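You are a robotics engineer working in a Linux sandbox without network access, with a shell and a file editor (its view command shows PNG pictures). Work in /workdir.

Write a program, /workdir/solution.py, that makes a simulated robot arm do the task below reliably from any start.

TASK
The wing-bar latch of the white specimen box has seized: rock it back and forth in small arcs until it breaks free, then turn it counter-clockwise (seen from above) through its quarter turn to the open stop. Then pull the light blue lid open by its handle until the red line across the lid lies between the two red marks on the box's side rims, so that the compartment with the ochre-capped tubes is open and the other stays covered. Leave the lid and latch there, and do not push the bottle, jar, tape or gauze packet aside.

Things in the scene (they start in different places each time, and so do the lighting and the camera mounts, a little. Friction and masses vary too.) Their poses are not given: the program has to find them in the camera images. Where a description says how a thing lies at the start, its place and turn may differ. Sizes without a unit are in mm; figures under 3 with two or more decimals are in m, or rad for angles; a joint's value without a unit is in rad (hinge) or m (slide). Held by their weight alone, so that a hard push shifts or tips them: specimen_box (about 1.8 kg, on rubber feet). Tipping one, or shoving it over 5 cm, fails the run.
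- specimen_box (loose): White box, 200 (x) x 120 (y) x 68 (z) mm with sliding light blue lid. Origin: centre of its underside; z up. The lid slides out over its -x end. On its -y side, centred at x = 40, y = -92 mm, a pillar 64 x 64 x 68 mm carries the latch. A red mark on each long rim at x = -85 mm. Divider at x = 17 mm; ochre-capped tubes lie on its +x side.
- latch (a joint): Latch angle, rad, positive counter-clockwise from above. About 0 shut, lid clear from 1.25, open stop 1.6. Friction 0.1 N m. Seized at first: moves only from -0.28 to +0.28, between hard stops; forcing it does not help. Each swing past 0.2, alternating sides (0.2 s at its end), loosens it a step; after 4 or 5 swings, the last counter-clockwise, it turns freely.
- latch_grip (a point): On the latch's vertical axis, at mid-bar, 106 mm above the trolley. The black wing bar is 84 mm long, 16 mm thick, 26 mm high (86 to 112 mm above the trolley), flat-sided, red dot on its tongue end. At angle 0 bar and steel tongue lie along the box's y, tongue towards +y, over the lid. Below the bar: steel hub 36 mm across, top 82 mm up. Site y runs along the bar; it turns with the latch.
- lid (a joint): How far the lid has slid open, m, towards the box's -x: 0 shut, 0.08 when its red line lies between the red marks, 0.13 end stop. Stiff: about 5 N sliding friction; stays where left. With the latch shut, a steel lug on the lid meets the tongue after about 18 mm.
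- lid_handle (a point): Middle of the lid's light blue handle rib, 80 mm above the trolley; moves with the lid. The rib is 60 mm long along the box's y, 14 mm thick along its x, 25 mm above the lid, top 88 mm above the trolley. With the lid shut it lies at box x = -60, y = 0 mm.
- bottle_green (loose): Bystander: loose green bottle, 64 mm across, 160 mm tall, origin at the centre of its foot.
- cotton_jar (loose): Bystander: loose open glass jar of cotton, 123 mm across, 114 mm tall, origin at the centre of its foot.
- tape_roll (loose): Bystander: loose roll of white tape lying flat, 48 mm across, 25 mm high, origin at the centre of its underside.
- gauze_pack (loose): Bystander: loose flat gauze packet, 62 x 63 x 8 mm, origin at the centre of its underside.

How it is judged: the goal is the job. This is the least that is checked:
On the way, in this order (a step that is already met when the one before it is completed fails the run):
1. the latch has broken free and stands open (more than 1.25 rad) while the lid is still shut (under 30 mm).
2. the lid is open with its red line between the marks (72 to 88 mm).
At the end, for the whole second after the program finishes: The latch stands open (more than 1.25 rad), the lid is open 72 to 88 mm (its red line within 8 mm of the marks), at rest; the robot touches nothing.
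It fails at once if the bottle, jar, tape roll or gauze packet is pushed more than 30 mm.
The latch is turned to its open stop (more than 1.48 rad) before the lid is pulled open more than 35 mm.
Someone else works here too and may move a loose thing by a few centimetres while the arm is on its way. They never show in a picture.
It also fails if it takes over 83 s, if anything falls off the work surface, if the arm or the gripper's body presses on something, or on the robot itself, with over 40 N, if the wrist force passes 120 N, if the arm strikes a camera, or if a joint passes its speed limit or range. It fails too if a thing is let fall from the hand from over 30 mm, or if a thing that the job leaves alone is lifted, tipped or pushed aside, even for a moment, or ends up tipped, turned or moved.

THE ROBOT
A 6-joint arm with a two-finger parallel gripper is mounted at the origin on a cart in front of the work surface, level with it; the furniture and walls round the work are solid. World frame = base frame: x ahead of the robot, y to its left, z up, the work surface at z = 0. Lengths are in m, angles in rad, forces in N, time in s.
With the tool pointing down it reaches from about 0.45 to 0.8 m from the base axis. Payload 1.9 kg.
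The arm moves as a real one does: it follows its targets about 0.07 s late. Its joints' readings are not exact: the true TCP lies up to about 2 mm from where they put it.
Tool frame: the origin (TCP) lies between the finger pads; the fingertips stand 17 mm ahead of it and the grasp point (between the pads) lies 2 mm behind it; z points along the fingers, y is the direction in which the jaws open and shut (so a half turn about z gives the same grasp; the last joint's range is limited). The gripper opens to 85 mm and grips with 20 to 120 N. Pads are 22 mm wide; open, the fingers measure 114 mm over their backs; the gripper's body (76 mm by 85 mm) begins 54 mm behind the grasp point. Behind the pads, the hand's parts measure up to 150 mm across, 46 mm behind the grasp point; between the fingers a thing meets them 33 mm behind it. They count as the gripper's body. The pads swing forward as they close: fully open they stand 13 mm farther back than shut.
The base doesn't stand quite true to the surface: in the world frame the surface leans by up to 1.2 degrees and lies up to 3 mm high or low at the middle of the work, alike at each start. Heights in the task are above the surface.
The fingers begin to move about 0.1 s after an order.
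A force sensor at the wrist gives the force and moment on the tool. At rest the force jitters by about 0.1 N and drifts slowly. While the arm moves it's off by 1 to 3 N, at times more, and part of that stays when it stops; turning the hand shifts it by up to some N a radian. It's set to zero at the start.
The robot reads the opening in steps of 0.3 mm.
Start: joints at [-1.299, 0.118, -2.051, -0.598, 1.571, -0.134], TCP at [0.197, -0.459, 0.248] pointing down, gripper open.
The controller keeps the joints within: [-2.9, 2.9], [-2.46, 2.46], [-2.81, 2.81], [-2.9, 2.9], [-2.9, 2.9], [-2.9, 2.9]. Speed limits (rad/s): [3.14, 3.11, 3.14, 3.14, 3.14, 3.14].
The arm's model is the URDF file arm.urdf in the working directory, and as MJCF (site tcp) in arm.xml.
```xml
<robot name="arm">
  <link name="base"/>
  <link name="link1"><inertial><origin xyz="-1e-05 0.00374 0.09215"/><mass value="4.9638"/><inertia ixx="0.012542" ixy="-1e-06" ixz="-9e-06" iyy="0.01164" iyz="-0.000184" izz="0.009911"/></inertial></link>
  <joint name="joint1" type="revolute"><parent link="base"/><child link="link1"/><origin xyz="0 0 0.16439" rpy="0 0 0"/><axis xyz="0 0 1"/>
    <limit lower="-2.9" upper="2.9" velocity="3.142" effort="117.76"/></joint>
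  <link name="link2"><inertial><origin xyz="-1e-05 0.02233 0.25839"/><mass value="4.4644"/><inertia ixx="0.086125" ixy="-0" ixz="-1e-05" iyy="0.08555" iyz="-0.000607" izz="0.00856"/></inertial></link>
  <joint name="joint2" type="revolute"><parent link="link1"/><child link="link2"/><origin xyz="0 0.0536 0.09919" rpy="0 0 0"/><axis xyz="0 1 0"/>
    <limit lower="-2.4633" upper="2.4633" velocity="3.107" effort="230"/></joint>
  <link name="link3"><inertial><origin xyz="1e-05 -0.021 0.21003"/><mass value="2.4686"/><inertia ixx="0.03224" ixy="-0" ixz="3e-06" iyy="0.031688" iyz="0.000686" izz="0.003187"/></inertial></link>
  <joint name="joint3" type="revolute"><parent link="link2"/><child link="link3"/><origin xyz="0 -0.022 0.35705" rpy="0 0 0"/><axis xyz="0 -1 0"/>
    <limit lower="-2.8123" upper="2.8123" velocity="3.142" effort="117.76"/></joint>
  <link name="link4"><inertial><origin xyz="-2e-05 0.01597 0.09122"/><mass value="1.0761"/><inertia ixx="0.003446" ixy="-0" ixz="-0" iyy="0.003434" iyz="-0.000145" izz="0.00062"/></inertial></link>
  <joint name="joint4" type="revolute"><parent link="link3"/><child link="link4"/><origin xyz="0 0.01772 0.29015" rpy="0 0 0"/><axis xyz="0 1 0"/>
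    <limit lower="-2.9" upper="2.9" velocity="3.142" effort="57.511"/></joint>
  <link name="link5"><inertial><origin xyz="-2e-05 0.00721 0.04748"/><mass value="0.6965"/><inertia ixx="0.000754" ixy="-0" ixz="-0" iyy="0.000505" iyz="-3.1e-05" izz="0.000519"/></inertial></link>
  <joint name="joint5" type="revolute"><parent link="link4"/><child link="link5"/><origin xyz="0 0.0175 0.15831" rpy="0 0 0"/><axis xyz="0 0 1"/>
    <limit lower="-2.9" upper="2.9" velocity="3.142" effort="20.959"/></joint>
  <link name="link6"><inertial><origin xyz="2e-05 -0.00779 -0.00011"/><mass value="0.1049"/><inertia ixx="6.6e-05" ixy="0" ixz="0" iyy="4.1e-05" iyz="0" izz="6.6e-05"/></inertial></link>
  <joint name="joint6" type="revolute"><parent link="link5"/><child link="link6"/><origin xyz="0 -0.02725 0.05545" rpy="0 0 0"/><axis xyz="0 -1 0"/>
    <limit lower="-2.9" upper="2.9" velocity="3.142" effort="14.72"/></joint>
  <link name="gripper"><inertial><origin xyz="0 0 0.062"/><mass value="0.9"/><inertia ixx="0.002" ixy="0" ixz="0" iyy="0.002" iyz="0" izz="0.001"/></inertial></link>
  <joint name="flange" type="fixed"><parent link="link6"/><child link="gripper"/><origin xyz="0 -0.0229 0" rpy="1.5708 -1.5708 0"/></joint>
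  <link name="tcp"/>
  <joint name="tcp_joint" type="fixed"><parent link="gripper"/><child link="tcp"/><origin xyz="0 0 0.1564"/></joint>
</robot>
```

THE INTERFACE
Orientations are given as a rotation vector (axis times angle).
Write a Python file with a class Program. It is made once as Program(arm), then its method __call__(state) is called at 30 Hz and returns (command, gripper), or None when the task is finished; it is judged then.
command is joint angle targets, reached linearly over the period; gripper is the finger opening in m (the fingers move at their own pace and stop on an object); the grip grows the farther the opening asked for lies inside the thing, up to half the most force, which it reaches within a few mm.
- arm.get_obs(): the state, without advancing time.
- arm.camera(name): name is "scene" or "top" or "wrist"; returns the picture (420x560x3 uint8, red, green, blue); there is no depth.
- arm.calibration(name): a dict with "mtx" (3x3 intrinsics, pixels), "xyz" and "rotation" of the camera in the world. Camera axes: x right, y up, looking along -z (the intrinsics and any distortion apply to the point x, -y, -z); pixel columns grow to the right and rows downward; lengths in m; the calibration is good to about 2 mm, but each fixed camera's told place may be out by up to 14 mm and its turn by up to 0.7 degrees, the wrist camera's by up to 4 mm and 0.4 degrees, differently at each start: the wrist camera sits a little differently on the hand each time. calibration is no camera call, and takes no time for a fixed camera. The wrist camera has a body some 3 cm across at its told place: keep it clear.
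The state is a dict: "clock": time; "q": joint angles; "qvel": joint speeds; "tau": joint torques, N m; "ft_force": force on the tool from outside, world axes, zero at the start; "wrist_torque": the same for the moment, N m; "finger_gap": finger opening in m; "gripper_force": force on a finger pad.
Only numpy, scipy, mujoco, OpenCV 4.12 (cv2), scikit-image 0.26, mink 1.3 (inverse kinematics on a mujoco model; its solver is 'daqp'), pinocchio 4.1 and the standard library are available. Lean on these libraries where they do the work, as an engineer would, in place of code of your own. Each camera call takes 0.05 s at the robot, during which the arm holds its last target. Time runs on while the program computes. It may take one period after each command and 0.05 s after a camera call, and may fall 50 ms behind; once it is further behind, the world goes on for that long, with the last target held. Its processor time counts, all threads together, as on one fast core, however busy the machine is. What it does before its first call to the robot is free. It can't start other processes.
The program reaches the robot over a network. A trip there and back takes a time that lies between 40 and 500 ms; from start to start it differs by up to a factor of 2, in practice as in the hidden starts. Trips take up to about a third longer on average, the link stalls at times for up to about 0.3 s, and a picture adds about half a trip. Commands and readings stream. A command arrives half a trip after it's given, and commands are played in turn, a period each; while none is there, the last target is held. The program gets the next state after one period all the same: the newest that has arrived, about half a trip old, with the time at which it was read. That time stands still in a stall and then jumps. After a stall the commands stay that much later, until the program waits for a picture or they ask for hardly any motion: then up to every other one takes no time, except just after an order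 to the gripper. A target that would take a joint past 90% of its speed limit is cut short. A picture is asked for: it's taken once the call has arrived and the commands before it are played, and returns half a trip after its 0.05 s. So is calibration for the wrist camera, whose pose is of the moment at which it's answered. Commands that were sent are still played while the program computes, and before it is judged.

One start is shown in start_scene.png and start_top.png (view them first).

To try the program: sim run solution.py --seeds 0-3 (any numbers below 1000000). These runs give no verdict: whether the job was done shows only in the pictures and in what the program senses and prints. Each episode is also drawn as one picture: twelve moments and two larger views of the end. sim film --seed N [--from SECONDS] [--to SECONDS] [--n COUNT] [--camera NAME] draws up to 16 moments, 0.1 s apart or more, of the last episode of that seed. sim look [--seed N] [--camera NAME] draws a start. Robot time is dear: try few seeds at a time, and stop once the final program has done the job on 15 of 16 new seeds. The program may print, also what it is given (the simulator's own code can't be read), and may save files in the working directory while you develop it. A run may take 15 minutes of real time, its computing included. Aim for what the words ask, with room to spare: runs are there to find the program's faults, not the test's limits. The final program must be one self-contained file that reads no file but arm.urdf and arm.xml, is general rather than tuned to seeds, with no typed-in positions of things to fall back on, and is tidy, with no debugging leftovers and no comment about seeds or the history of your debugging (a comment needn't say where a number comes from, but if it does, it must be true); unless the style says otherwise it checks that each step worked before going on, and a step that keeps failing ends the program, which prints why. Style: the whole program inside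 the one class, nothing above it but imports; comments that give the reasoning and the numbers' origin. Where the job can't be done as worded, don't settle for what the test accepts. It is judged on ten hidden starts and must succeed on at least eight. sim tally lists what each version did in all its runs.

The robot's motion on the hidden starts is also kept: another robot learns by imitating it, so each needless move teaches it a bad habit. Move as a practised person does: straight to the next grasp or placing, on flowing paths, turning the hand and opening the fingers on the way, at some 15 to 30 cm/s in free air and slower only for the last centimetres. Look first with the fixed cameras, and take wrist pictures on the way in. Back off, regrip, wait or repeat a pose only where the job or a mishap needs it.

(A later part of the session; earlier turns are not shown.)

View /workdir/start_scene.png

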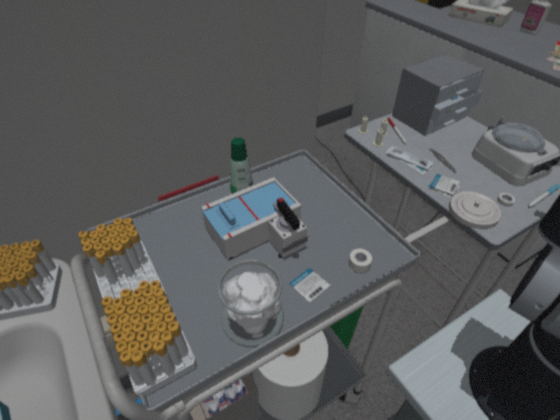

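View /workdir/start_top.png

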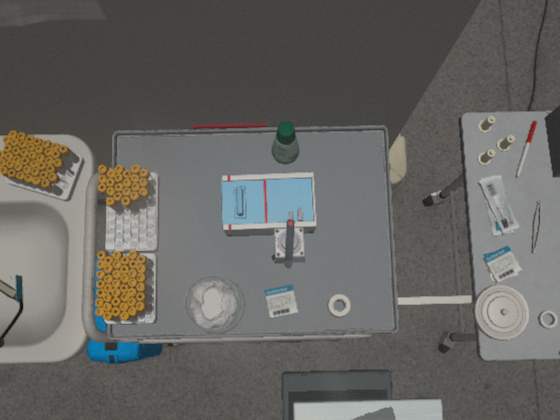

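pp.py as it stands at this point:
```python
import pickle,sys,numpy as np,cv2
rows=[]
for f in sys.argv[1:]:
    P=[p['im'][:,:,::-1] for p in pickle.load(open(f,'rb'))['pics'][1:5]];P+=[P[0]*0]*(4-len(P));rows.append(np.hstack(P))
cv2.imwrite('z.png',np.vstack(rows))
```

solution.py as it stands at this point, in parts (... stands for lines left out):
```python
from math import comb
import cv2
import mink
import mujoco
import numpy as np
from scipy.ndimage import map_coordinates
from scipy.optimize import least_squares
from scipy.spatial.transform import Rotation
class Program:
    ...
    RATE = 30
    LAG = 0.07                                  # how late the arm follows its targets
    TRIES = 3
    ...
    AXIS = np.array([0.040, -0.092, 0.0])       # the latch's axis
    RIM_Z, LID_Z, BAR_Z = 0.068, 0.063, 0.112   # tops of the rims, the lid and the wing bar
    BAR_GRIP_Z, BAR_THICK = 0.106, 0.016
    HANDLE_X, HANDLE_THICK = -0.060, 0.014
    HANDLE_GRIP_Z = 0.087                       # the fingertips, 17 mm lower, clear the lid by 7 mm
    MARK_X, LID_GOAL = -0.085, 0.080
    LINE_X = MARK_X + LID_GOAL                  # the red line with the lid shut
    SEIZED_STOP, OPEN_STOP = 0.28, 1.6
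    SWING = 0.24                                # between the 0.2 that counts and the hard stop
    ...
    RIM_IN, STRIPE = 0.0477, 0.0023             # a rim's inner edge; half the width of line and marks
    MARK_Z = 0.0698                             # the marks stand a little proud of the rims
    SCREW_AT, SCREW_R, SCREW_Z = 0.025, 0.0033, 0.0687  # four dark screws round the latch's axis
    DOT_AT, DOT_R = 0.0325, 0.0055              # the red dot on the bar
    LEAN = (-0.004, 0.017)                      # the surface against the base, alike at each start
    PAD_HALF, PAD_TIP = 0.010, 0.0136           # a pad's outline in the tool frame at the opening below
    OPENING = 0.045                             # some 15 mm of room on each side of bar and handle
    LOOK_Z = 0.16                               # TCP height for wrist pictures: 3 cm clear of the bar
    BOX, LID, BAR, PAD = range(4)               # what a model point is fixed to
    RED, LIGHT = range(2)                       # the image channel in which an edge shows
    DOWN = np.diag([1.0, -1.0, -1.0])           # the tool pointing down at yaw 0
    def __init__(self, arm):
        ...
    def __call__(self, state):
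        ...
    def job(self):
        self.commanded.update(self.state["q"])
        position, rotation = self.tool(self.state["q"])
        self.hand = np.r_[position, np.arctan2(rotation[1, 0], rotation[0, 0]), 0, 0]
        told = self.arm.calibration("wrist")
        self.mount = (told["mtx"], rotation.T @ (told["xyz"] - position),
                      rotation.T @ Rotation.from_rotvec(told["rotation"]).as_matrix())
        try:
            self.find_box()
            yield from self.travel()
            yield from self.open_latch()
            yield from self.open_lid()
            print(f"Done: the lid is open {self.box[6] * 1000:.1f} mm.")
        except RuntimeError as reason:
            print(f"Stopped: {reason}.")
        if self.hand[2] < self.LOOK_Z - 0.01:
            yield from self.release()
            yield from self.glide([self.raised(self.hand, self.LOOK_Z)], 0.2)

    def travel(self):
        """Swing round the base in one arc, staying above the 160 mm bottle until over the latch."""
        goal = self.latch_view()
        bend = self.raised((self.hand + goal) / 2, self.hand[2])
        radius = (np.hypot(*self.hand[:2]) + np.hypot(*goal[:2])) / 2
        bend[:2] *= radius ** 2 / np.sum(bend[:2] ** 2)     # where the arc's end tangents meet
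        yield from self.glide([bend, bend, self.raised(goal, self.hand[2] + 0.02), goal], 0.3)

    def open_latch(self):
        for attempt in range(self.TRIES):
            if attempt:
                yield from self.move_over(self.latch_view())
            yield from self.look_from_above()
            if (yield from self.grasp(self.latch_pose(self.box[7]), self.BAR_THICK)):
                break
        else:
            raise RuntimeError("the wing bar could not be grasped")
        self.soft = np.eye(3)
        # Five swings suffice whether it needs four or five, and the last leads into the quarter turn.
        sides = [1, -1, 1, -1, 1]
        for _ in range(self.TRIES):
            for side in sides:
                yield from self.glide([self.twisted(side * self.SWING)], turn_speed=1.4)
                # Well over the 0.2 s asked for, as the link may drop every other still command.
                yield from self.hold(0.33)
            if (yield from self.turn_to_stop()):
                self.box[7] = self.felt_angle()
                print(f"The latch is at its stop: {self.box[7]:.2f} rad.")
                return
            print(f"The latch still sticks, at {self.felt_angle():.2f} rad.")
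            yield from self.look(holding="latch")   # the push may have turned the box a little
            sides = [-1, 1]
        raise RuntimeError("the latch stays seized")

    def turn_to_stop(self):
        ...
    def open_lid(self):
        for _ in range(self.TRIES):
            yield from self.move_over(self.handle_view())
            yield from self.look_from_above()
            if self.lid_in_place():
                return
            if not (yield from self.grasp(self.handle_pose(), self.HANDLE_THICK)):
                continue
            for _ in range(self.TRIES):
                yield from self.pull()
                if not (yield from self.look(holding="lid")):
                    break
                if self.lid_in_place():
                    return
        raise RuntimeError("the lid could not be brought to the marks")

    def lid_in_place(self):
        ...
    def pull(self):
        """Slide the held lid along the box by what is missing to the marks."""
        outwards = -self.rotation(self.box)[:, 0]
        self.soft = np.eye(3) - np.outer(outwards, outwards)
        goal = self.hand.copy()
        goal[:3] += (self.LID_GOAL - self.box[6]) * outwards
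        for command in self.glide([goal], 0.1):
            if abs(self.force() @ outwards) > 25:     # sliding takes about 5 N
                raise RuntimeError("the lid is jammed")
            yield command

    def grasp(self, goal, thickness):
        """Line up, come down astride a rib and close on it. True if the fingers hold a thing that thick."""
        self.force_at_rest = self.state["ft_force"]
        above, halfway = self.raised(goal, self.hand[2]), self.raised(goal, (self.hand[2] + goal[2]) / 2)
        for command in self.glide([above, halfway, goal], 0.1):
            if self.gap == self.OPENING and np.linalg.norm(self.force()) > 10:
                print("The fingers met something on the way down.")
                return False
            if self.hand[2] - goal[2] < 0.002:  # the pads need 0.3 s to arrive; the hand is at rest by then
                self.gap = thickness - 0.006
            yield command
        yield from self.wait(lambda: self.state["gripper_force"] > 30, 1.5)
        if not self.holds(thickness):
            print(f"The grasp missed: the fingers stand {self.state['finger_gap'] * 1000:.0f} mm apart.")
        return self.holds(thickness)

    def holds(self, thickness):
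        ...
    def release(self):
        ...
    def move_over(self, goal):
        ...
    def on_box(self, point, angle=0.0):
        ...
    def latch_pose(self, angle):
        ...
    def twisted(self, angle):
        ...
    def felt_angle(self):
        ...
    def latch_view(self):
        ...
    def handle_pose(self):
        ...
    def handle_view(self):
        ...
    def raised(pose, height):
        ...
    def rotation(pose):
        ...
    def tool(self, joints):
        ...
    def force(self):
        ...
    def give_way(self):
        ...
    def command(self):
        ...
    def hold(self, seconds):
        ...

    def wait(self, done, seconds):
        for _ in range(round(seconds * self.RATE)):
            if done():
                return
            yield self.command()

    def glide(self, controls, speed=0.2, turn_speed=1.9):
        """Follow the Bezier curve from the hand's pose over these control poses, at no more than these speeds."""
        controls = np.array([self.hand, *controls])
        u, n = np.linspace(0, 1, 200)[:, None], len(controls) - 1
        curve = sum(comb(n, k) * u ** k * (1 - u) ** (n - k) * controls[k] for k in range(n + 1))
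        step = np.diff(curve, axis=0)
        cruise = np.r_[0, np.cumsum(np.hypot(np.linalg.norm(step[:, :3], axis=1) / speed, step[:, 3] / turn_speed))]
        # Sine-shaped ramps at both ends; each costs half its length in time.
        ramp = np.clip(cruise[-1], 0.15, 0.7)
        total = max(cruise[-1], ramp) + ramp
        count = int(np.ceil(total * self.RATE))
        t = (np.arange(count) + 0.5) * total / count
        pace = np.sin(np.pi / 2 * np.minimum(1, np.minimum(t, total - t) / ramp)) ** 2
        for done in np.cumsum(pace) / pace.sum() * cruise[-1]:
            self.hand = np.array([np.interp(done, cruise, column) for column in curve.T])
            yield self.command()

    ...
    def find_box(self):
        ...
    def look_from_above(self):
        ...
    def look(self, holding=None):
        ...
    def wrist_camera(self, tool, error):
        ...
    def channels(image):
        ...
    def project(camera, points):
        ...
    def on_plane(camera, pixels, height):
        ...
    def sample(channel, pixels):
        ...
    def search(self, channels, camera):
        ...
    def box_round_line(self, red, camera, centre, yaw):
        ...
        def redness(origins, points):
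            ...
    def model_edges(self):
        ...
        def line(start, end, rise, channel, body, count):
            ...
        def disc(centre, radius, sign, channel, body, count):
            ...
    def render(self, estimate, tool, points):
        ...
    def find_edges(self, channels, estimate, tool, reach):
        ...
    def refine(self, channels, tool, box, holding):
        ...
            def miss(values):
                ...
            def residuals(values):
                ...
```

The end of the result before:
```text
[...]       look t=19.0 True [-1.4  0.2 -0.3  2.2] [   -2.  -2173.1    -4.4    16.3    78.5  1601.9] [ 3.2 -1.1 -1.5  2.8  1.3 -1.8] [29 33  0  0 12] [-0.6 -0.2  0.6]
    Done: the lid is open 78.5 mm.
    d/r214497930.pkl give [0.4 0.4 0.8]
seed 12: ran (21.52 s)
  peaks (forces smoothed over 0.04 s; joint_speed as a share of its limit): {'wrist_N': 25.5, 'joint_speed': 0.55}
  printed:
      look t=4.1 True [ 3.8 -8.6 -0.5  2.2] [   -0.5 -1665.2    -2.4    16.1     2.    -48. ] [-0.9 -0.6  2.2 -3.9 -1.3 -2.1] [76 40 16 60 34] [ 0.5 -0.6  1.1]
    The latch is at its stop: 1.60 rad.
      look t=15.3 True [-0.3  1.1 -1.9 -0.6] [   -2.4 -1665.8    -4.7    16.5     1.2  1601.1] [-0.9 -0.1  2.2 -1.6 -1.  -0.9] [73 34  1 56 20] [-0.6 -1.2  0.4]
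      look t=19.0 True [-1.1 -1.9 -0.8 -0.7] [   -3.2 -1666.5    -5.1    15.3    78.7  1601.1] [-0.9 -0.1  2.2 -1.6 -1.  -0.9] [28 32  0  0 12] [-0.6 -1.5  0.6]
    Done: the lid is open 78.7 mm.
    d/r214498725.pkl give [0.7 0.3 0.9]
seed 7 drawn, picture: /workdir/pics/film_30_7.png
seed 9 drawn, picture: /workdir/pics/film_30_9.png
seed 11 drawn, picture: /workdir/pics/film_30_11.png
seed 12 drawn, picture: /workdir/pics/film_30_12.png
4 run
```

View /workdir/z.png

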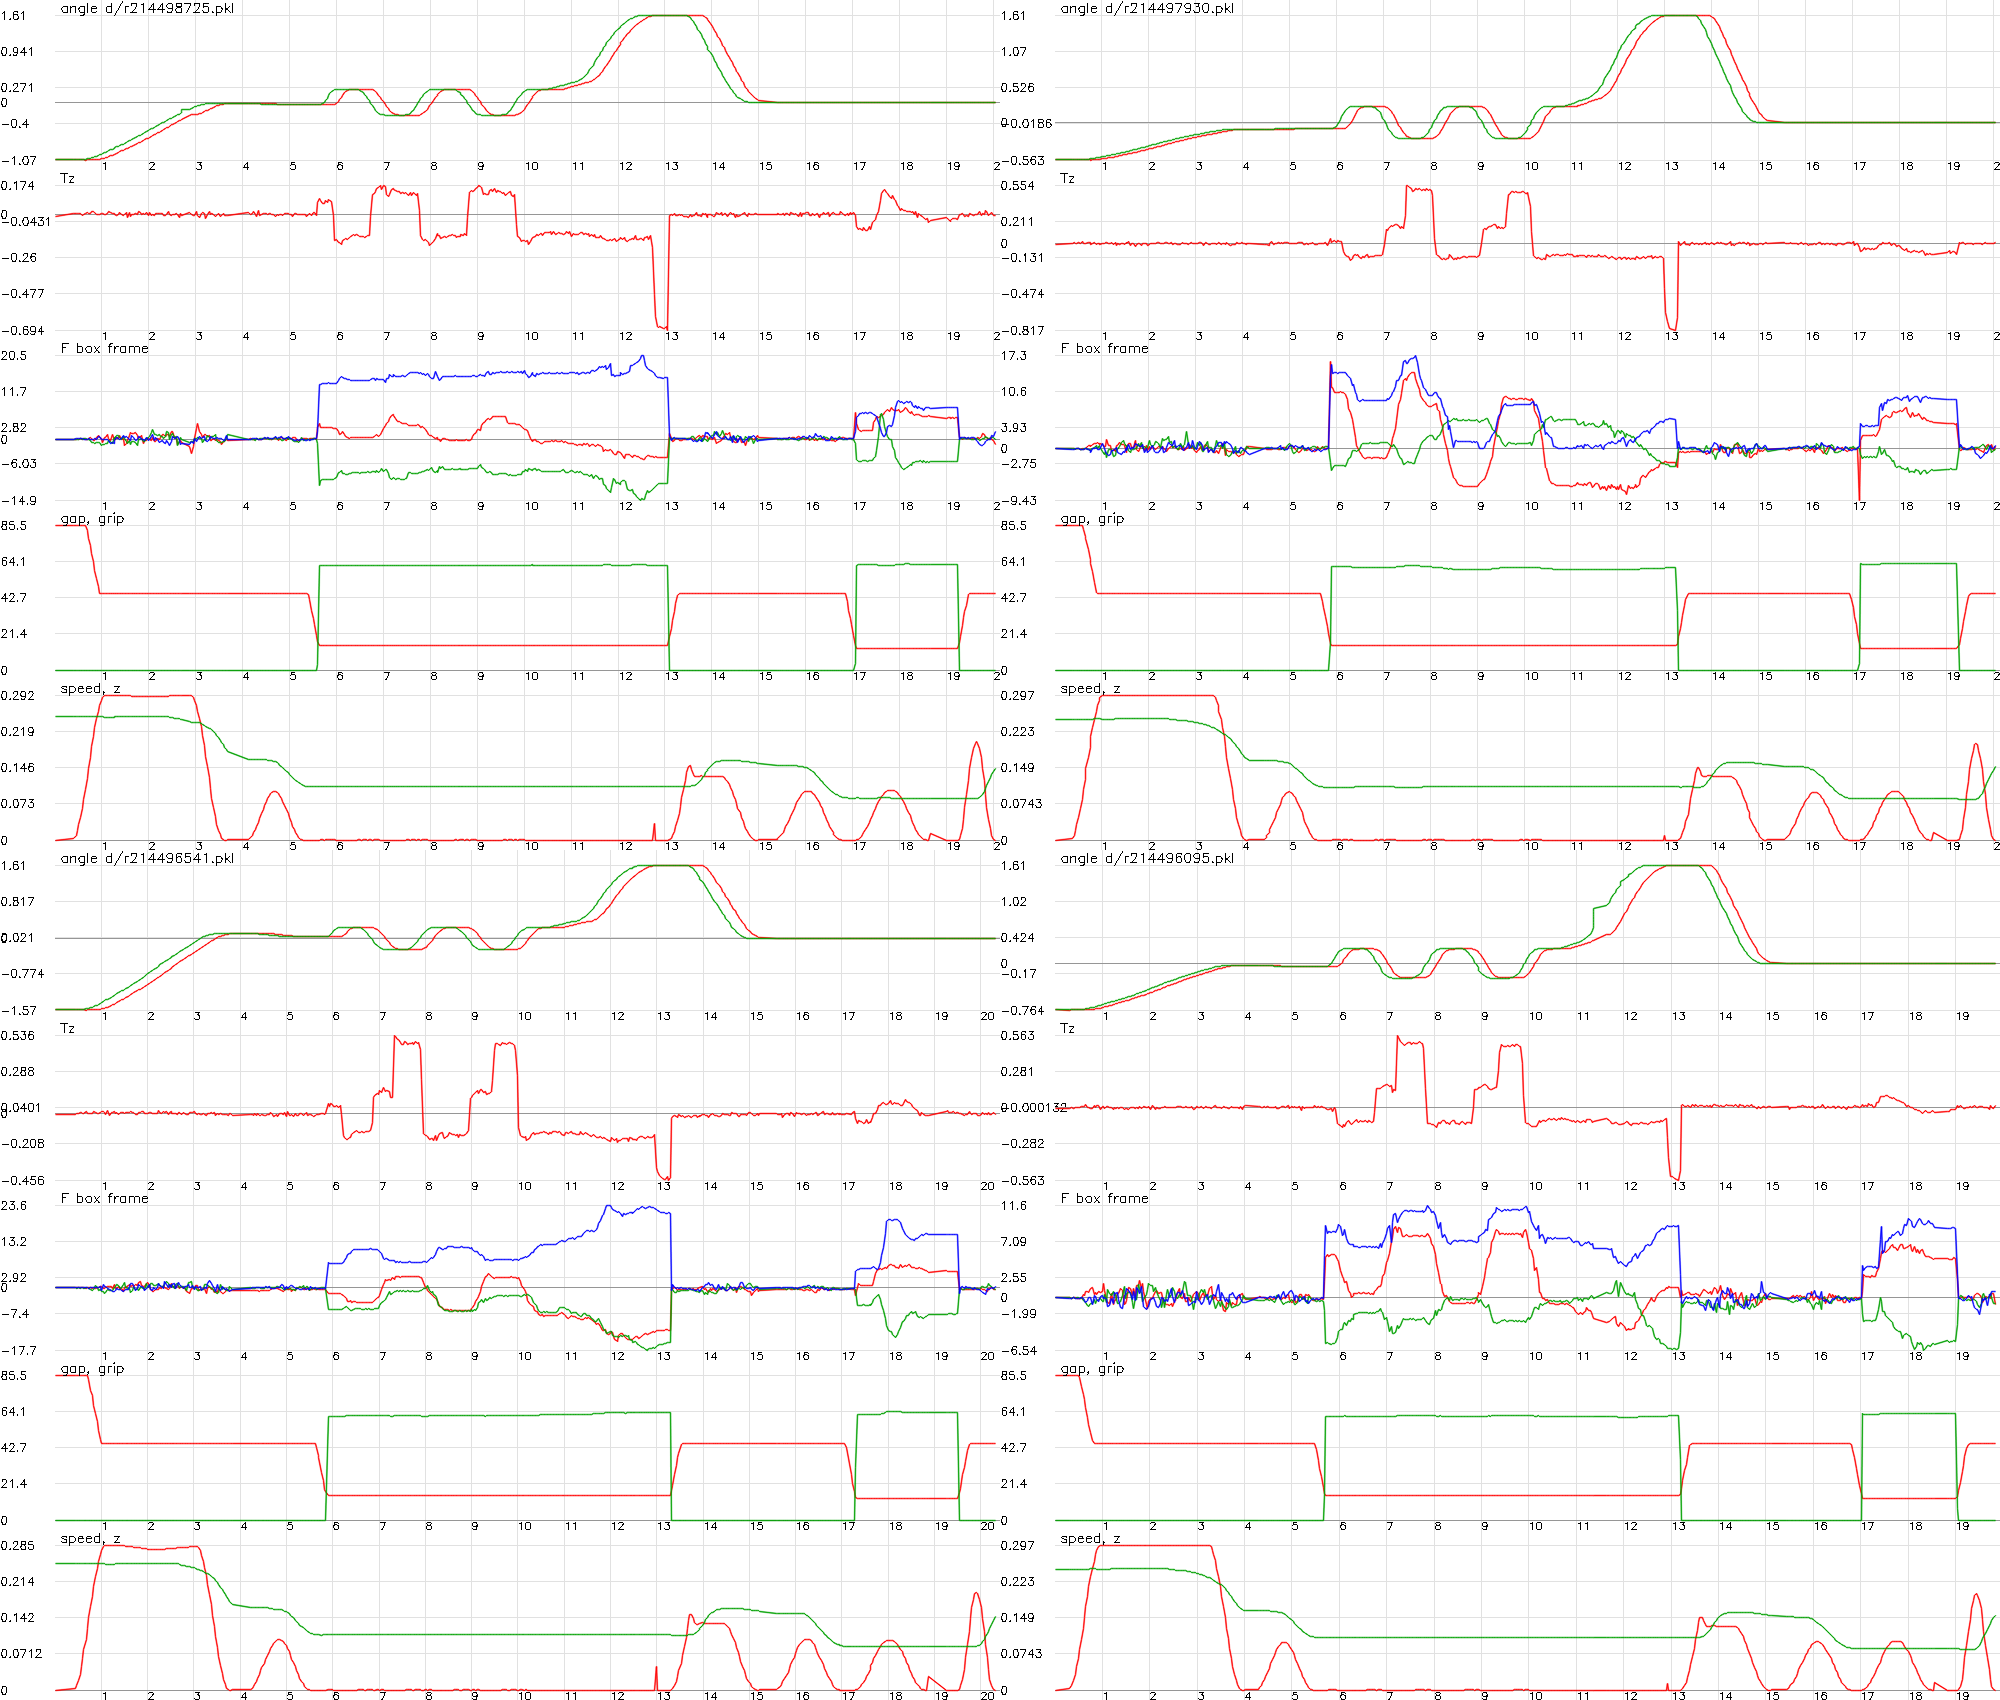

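```bash
cd /workdir; python3 - <<'E'
s=open('solution.py').read()
def rep(a,b):
    global s
    assert s.count(a)==1,a
    s=s.replace(a,b)
a=s.index("    def open_latch(self):");b=s.index("        self.soft = np.eye(3)\n        # Five")
s=s[:a]+'''    def grasp_latch(self):
        for attempt in range(self.TRIES):
            if attempt:
                yield from self.move_over(self.latch_view())
            yield from self.look_from_above()
            if not (yield from self.close_on(self.latch_pose(self.box[7]), self.BAR_THICK)):
                continue
            # Turning the bar about a wrong axis would drag the box, so look while the fingers close.
            seen = yield from self.look(holding="latch")
            if not seen or np.linalg.norm(self.latch_pose(0)[:2] - self.hand[:2]) > 0.005:
                print("The hand is not on the latch's axis.")
            elif (yield from self.gripped(self.BAR_THICK)):
                return
        raise RuntimeError("the wing bar could not be grasped")

    def open_latch(self):
'''+s[b:]
rep('''            yield from self.open_latch()
''','''            yield from self.grasp_latch()
            yield from self.open_latch()
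''')
rep('''            if not (yield from self.grasp(self.handle_pose(), self.HANDLE_THICK)):
                continue
''','''            if not ((yield from self.close_on(self.handle_pose(), self.HANDLE_THICK))
                    and (yield from self.gripped(self.HANDLE_THICK))):
                continue
''')
rep('''    def grasp(self, goal, thickness):
        """Line up, come down astride a rib and close on it. True if the fingers hold a thing that thick."""''','''    def close_on(self, goal, thickness):
        """Line up, come down astride a rib and start closing. False if the fingers meet something."""''')
rep('''            yield command
        yield from self.wait(lambda: self.state["gripper_force"] > 30, 1.5)
''','''            yield command
        return True

    def gripped(self, thickness):
        yield from self.wait(lambda: self.state["gripper_force"] > 30, 1.5)
''')
rep('''        goal[:3] += (self.LID_GOAL - self.box[6]) * outwards
''','''        missing = self.LID_GOAL - self.box[6]
        goal[:3] += (missing + 0.001 * np.sign(missing)) * outwards     # the arm yields 1 mm to the friction
''')
open('solution.py','w').write(s)
E
cat > fault.py <<'E'

_Dev = Program
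class Program(_Dev):
    n = 0
    def find_box(s):
        super().find_box()
        s.box[:4] += TOP
    def look(s, holding=None):
        ok = yield from super().look(holding)
        s.n += 1
        if s.n == 1: s.box[:3] += s.rotation(s.box) @ np.array(LATE)
        return ok
E
mk(){ (cat solution.py tail.py; echo "TOP=$2; LATE=$3"; cat fault.py) > $1; }
mk f1.py "[-.04,.02,0,.15]" "[0,.025,0]"; mk f2.py "[.02,-.045,0,-.15]" "[.024,0,0]"
sim run f1.py --seeds 13; sim run f2.py --seeds 14; python3 plot.py $(ls -t d/r*.pkl | head -2); cp z.png z2.png;  python3 pp.py $(ls -t d/r*.pkl | head -2)
```

View /workdir/z2.png

View /workdir/z.png

```text
seed 13: ran (24.94 s, 0.06 s of it while the program computed)
  peaks (forces smoothed over 0.04 s; joint_speed as a share of its limit): {'wrist_N': 14.6, 'joint_speed': 0.55}
  printed:
      look t=3.8 True [  28.6  -27.7    0.2 -155.3] [    0.2 -1739.3    -2.     16.      7.7  -110.6] [ 0.6 -2.2  1.1 -0.6 -1.6  0.2] [77 30 16 54 36] [0.2 0.5 0.6]
      look t=5.7 False [0. 0. 0. 0.] [   -0.2 -1739.3    -2.     16.      7.7  -112.1] [ 0.6 -2.2  1.1 -0.6 -1.6  0.2] [ 7 30  1  0  4] [ 0.4 -1.3  0.4]
    The hand is not on the latch's axis.
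      look t=6.8 True [-25.2   4.5  -1.1  -3.7] [   -1.2 -1743.1    -5.3    15.5     7.9   -84.5] [ 0.8 -2.   1.4  0.4 -2.9  1.5] [118  40  16  59  48] [-0.1  0.5  0. ]
      look t=8.7 True [ 1.  -0.3  1.7  0.3] [    0.5 -1742.7    -5.8    13.9     8.    -85.4] [ 0.8 -2.   1.4  0.4 -2.9  1.5] [59 34 16  0 26] [ 0.2 -0.1  0.5]
    The latch is at its stop: 1.60 rad.
      look t=18.5 True [-0.8  1.8 -3.2  1.1] [   -2.7 -1741.7    -5.5    16.      3.2  1604.3] [ 0.9 -1.4  1.2  5.2 -3.1  1.6] [72 34  0 47 20] [-0.4 -0.5  0.2]
      look t=22.2 True [-1.3 -2.  -0.2  4. ] [   -2.9 -1737.6    -5.6    14.4    80.5  1604.3] [ 0.9 -1.4  1.2  5.2 -3.1  1.6] [27 30  0  0 12] [-0.6 -0.8  0.6]
    Done: the lid is open 80.5 mm.
    d/r214579912.pkl give [0.3 0.1 0.6]
seed 13 drawn, picture: /workdir/pics/film_31_13.png
1 run
seed 14: stopped at 5.17 s: the force at the wrist passed 120 N (5.17 s, 0.07 s of it while the program computed)
  peaks (forces smoothed over 0.04 s; joint_speed as a share of its limit): {'wrist_N': 121.49, 'joint_speed': 0.18}
  printed:
      look t=4.0 True [-16.5  28.9  -0.7 125.9] [   -0.7 -1120.8    -2.1    15.6     4.8    42.3] [ 2.7 -1.3  0.7 -4.2 -4.7  3.6] [114  40  16  55  44] [0.2 0.6 0.6]
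    The fingers met something on the way down.
seed 14 drawn, picture: /workdir/pics/film_32_14.png
1 run
```

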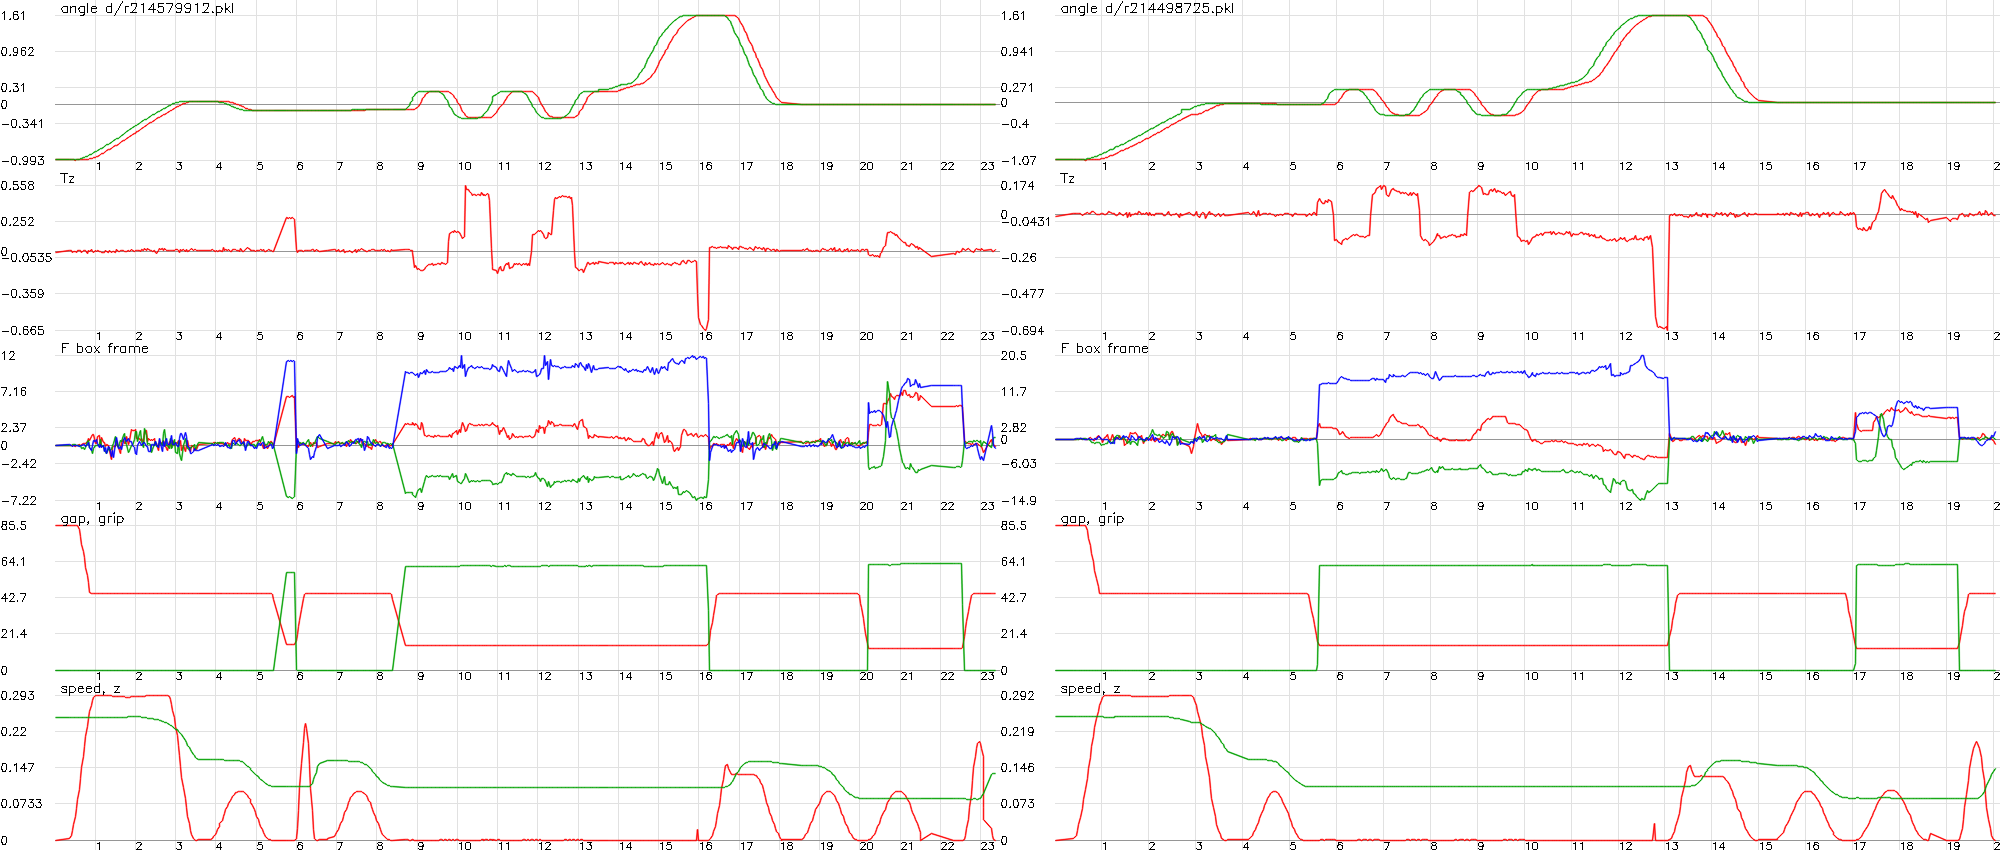

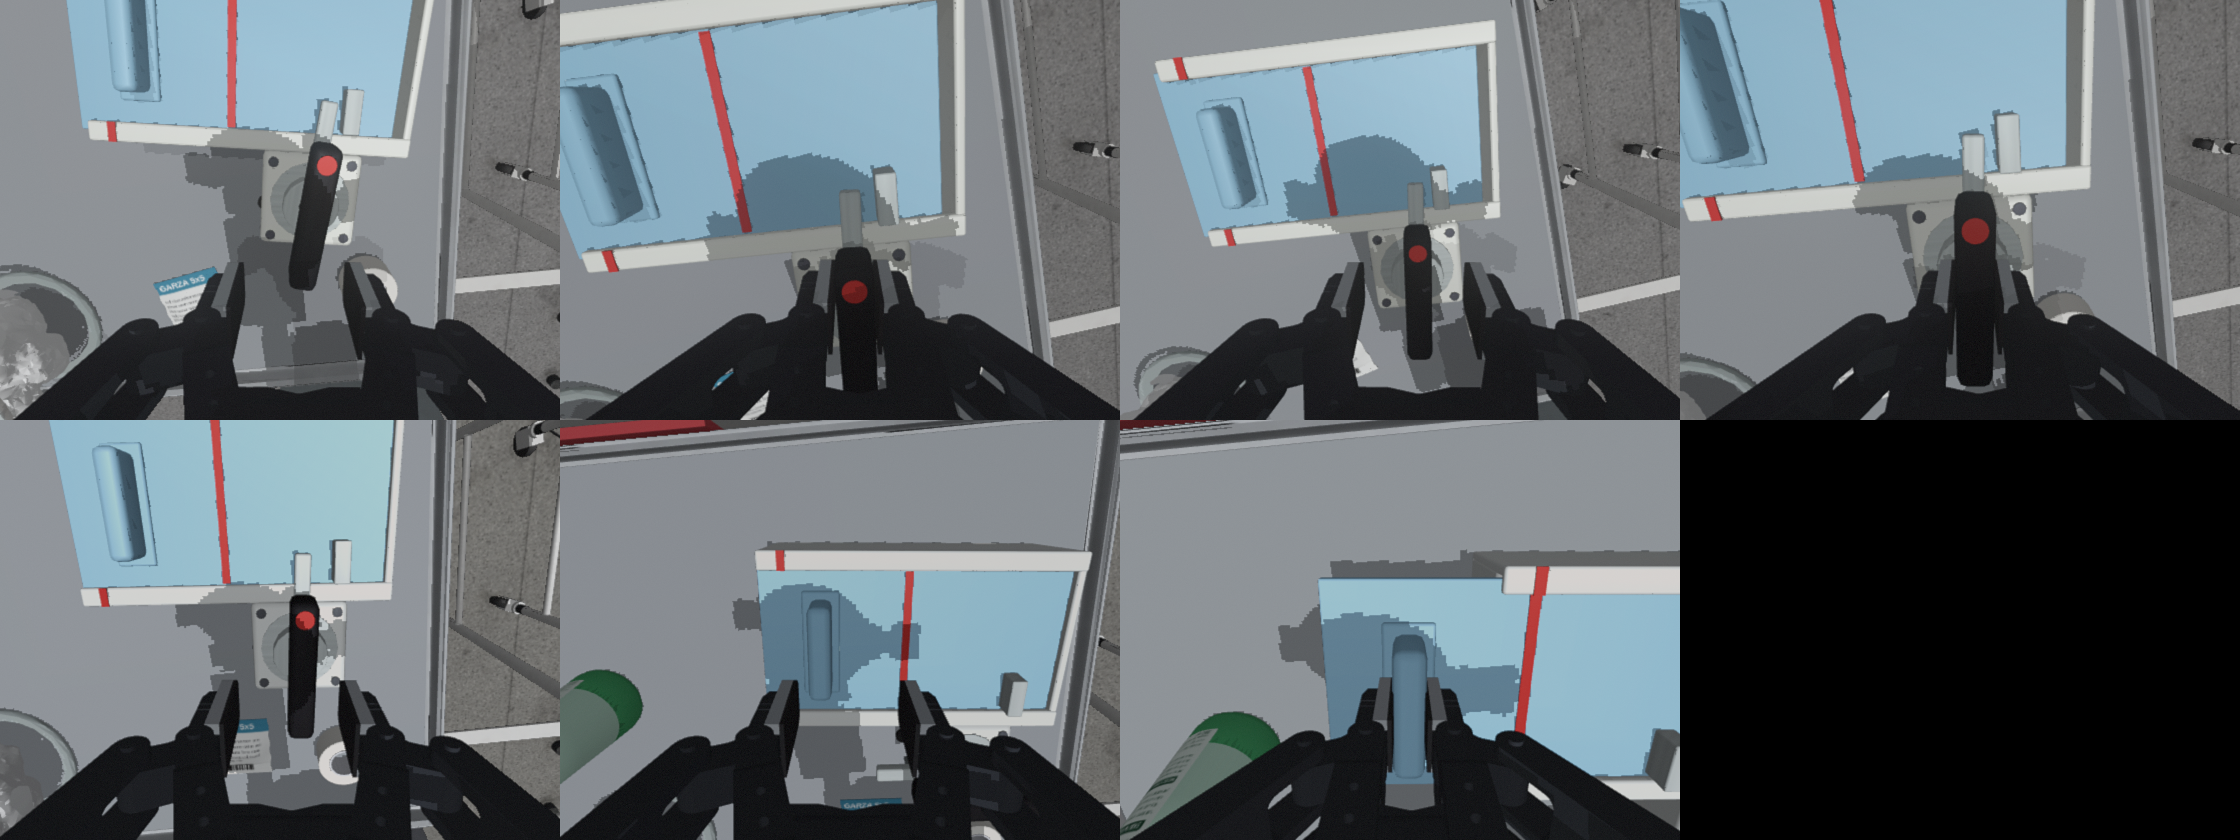

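View /workdir/pics/film_30_12.png

```bash
cd /workdir; rm pics/look_*; for s in $(seq 200 259); do sim look --seed $s --camera top; done | sed 's/picture: //' > looks.txt; python3 -c "
import cv2,numpy as np
I=[cv2.imread(f.strip()) for f in open('looks.txt')]
I=[cv2.resize(i[100:345,130:420],None,fx=.75,fy=.75,interpolation=cv2.INTER_AREA) for i in I]
cv2.imwrite('z2.png',np.vstack([np.hstack(I[i:i+10]) for i in range(0,60,10)]))"
```

View /workdir/z2.png

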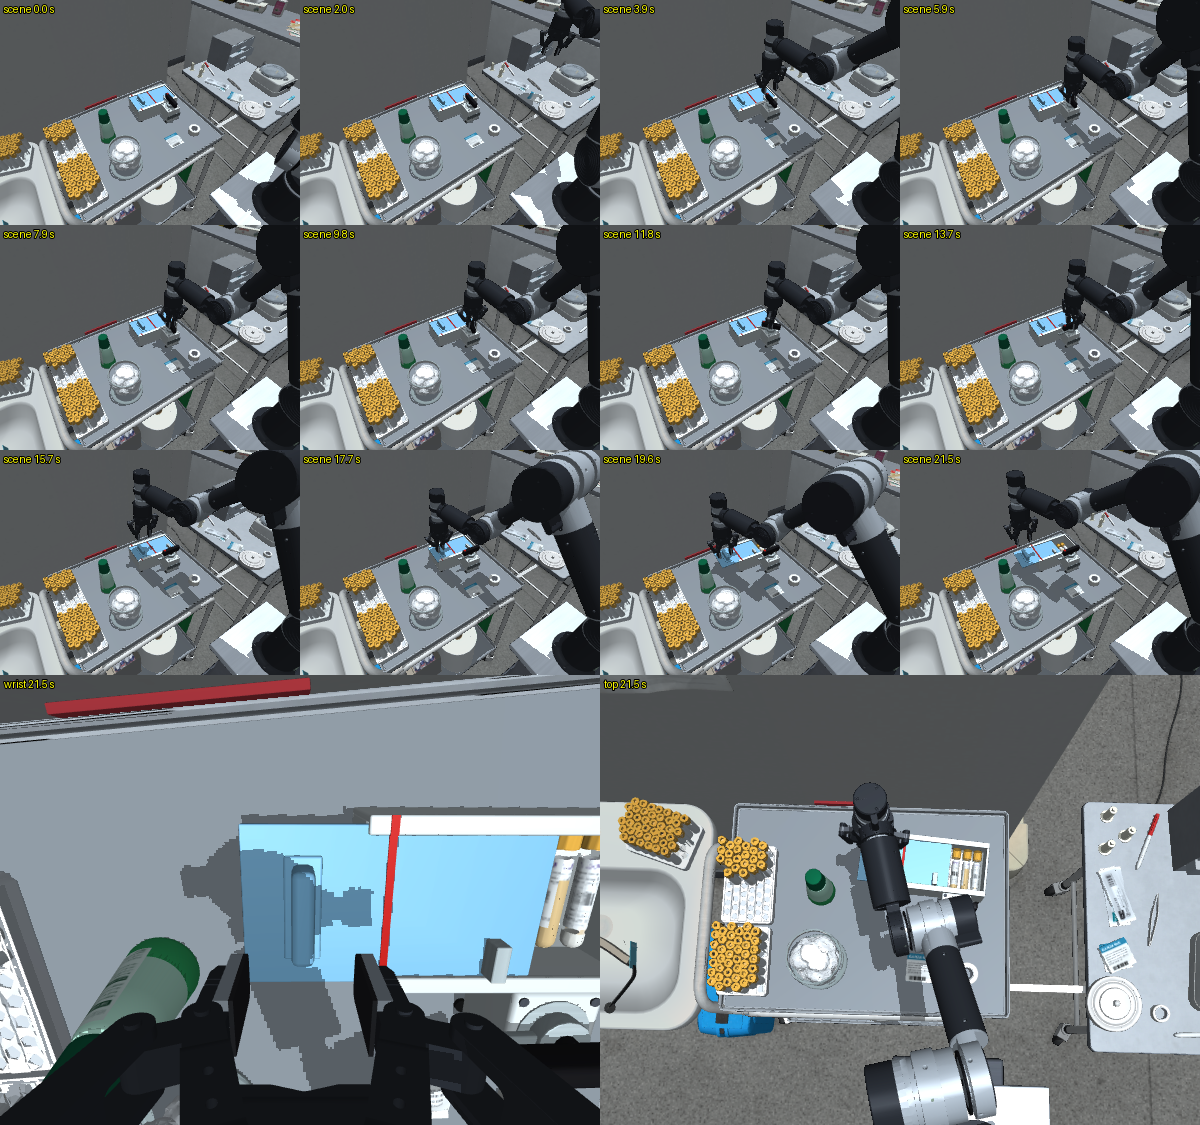

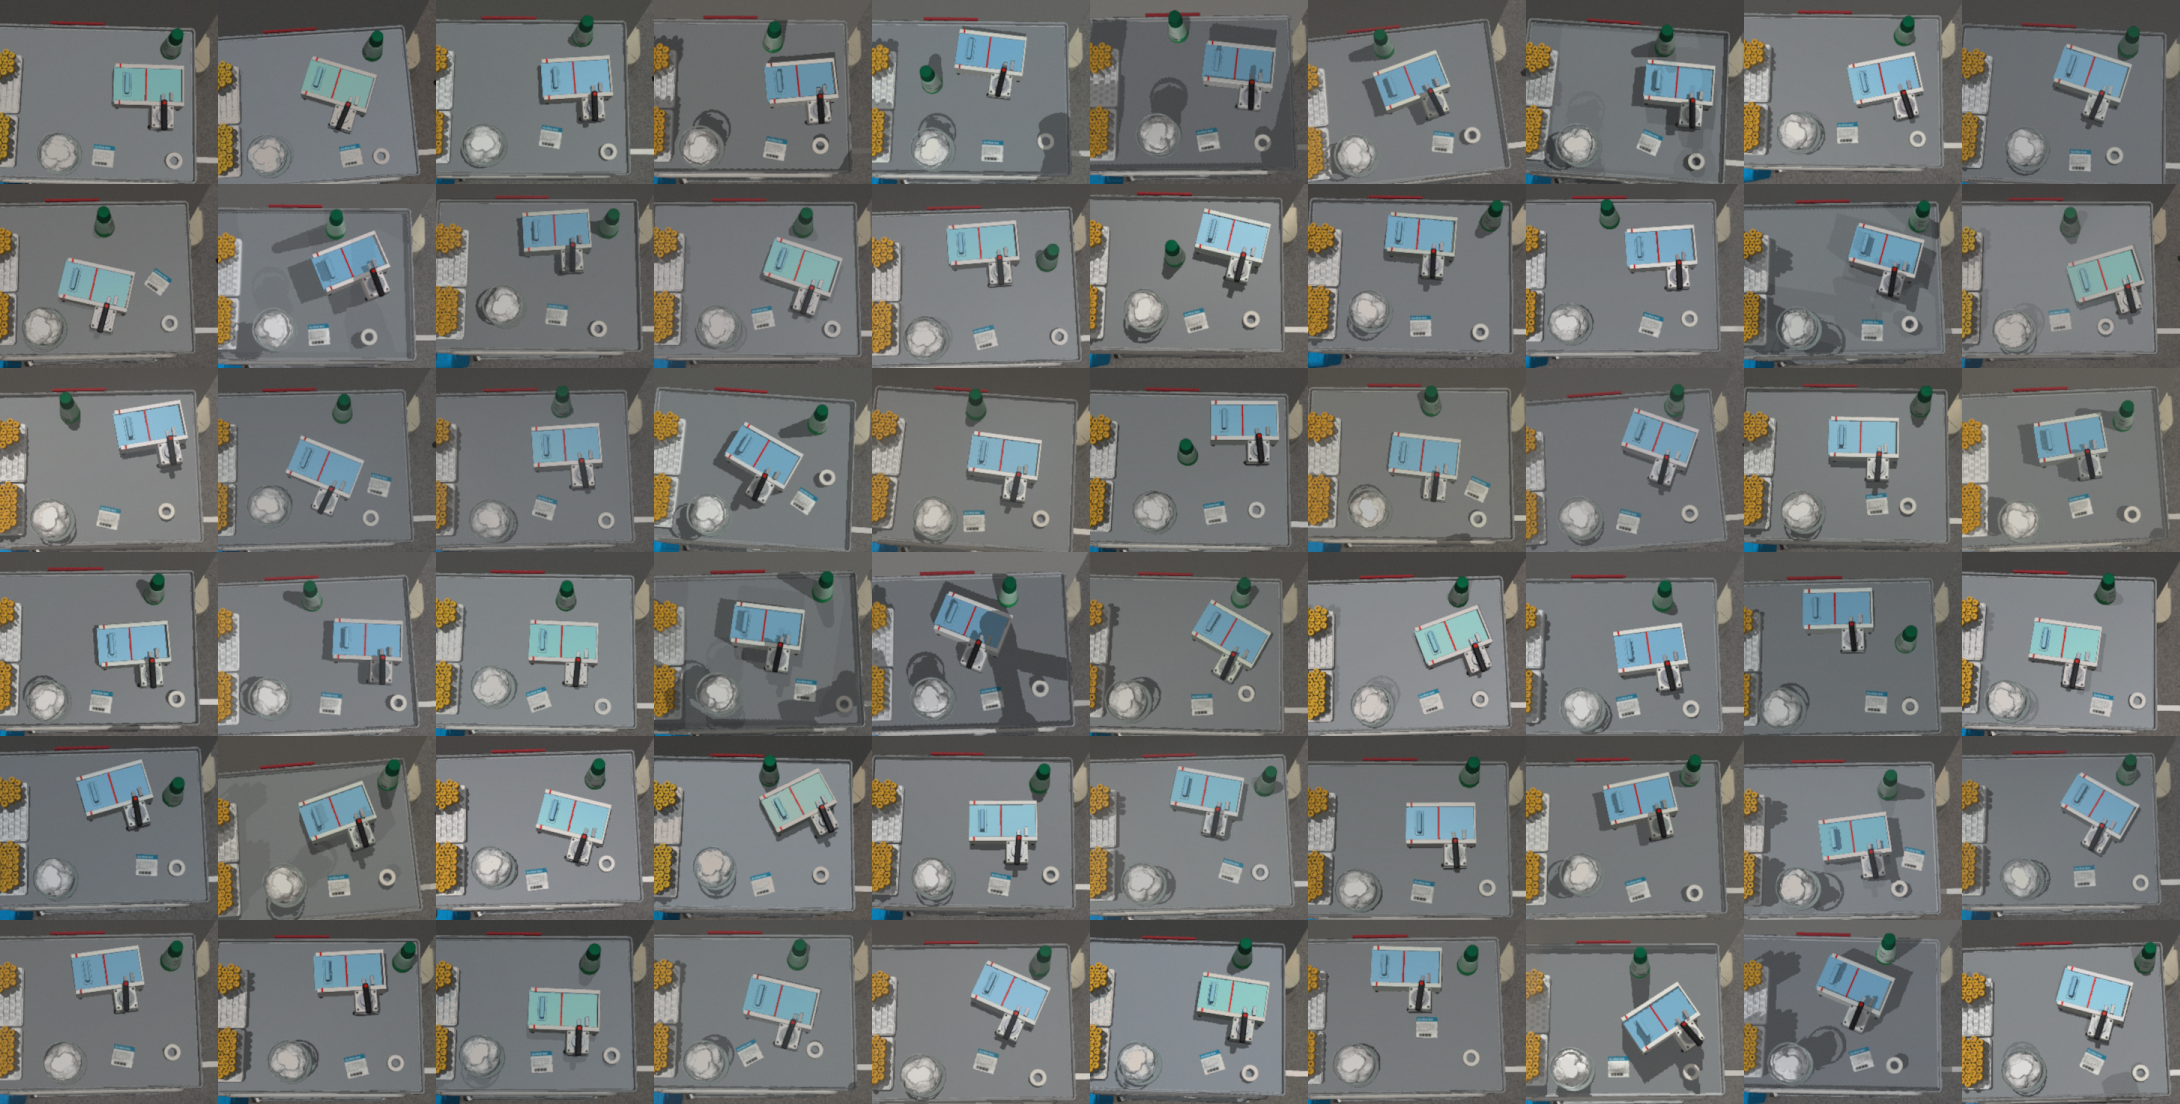

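```bash
cd /workdir; python3 - <<'E'
s=open('solution.py').read()
def rep(a,b):
    global s
    assert s.count(a)==1,a
    s=s.replace(a,b)
rep('''        for command in self.glide([above, halfway, goal], 0.1):
''','''        # Slow for the last 2 cm: a fingertip that lands on the rib is felt a good 0.2 s late.
        for command in self.glide([above, halfway, goal], (0.17, 0.028), ramp=0.3):
''')
rep('''                print("The fingers met something on the way down.")
''','''                print("The fingers met something on the way down.")
                self.hand[2] = self.tool(self.state["q"])[0][2]     # take the load off at once
''')
rep('''turn_speed=1.9):
        """Follow the Bezier curve from the hand's pose over these control poses, at no more than these speeds."""
''','''turn_speed=1.9, ramp=0.7):
        """Follow the Bezier curve from the hand's pose over these control poses.

        The speeds are upper limits; `speed` may be a pair, for the curve's start and end.
        """
''')
rep('''        cruise = np.r_[0, np.cumsum(np.hypot(np.linalg.norm(step[:, :3], axis=1) / speed, step[:, 3] / turn_speed))]
''','''        speed = np.geomspace(*np.broadcast_to(speed, 2), len(step))
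        durations = np.hypot(np.linalg.norm(step[:, :3], axis=1) / speed, step[:, 3] / turn_speed)
        cruise = np.r_[0, np.cumsum(durations)]
''')
rep("np.clip(cruise[-1], 0.15, 0.7)","np.clip(cruise[-1], 0.15, ramp)")
rep("if self.hand[2] - goal[2] < 0.002:  # the pads","if self.hand[2] - goal[2] < 0.003:  # the pads")
open('solution.py','w').write(s)
E
cat > t6.py <<'E'
import pickle,glob,numpy as np,cv2
from solution import *
np.set_printoptions(precision=0,suppress=True,linewidth=190)
P=[pickle.load(open(f,'rb')) for f in sorted(glob.glob('d/p*.pkl'))]
cal=dict(mtx=P[0]['top'][1]['mtx'],xyz=np.mean([p['top'][1]['xyz'] for p in P],0),rotation=np.mean([p['top'][1]['rotation'] for p in P],0))
cam=(cal['mtx'],cal['xyz'],Rotation.from_rotvec(cal['rotation']).as_matrix())
p=Program(None);p.command=lambda:p.hand.copy();rows=[]
for f in open('looks.txt'):
    im=cv2.imread(f.strip())[:,:,::-1];ch=p.channels(im);p.box=b=p.search(ch,cam)
    sc=p.box_round_line(ch[0],cam,(b[:3]+p.rotation(b)@[p.LINE_X-b[6],0,.063])[:2],b[3])[1]
    h=cv2.cvtColor(np.ascontiguousarray(im),cv2.COLOR_RGB2HSV);g=(h[...,0]>60)&(h[...,0]<86)&(h[...,1]>140)&(h[...,2]>25);g[:,:150]=0;g[:,420:]=0;g[300:]=0
    v,u=np.nonzero(g);top=v<v.min()+15;cap=p.on_plane(cam,np.array([[u[top].mean(),v.min()+8.]]),.16)[0]
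    loc=(cap-b[:3])@p.rotation(b)
    p.hand=np.array([.197,-.459,.248,-1.165,0,0]);T=np.array(list(p.travel()));d=np.linalg.norm(T[:,:2]-cap[:2],axis=1)
    clr=np.hypot(np.maximum(d-.019-.04,0),np.maximum(T[:,2]-.014-.16,0)).min()
    dl=np.linalg.norm(loc[:2]-p.AXIS[:2])-.019;dh=np.hypot(max(-.205-loc[0],loc[0]-.02,0),max(abs(loc[1])-.042,0))-.019
    rows.append(np.r_[sc,b[0],b[1],b[3]+np.pi/2,b[6],b[7],loc[:2],clr,dl,dh,np.hypot(*T[:,:2].T).min()]*1e3)
rows=np.array(rows);print('score x y yaw lid latch capx capy travel latchdist handleclr rmin');print(rows.min(0));print(rows.max(0));print(rows[np.argsort(rows[:,10])[:6]], np.argsort(rows[:,10])[:6]+200)
E
python3 t6.py
mk(){ (cat solution.py tail.py; echo "TOP=$2; LATE=$3"; cat fault.py) > $1; }; mk f2.py "[.02,-.045,0,-.15]" "[.024,0,0]"; sim run f2.py --seeds 14
```

```text
score x y yaw lid latch capx capy travel latchdist handleclr rmin
[ 775.  499.   58. -542.    0. -180. -229. -103.   43.  107.   26.  449.]
[1040.  658.  235.  573.   10.  180.  198.  184.  259.  305.  165.  499.]
[[ 897.  606.   76. -130.    4.   20. -194.   87.  229.  275.   26.  499.]
 [ 924.  642.   58.    4.    2.  180. -170.  -93.  151.  191.   32.  499.]
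 [ 827.  626.   70.  162.    6.  -20. -229.   89.  259.  305.   33.  499.]
 [ 888.  643.   93. -252.    2.  -40. -153.  -96.  135.  174.   35.  499.]
 [ 943.  609.  114.   62.    8.    0. -148.  102.  204.  251.   41.  499.]
 [ 954.  641.  164. -141.    2. -120. -162. -103.  144.  183.   42.  499.]] [205 225 220 215 217 204]
seed 14: ran (23.05 s, 0.12 s of it while the program computed)
  peaks (forces smoothed over 0.04 s; joint_speed as a share of its limit): {'wrist_N': 66.1, 'joint_speed': 0.57}
  printed:
      look t=4.0 True [-16.5  28.9  -0.7 125.9] [   -0.7 -1120.8    -2.1    15.6     4.8    42.3] [ 2.7 -1.3  0.7 -4.2 -4.7  3.6] [114  40  16  55  44] [0.2 0.6 0.6]
    The fingers met something on the way down.
      look t=5.8 True [-10.1  23.3  -1.1   9.6] [   -2.  -1111.3    -1.5    18.5     4.9    39.8] [ 2.  -1.4 -0.4 -3.1  0.9  1.1] [95 40 16 41 36] [ 0.8 -2.3  0. ]
      look t=7.7 True [ 1.7 -0.5  2.5 -2.3] [    0.5 -1113.5    -1.9    14.2     4.9    39.6] [ 2.  -1.4 -0.4 -3.1  0.9  1.1] [58 32  9  0 24] [ 0.1 -0.1 -0. ]
    The latch is at its stop: 1.60 rad.
      look t=16.9 True [-1.8  1.2 -3.  -0.5] [   -2.4 -1114.     -3.5    15.5     2.9  1603. ] [ 2.7 -1.   0.1 -0.4 -4.   1.7] [66 34  0 58 14] [-0.6 -0.2  0.5]
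      look t=20.6 True [-0.3 -1.8 -0.7 -2.3] [   -3.2 -1116.3    -2.8    14.1    78.3  1603. ] [ 2.7 -1.   0.1 -0.4 -4.   1.7] [28 25  0  0 12] [ 0.4 -2.2 -0.2]
    Done: the lid is open 78.3 mm.
    d/r214879005.pkl give [0.6 0.2 0.8]
seed 14 drawn, picture: /workdir/pics/film_33_14.png
1 run
```

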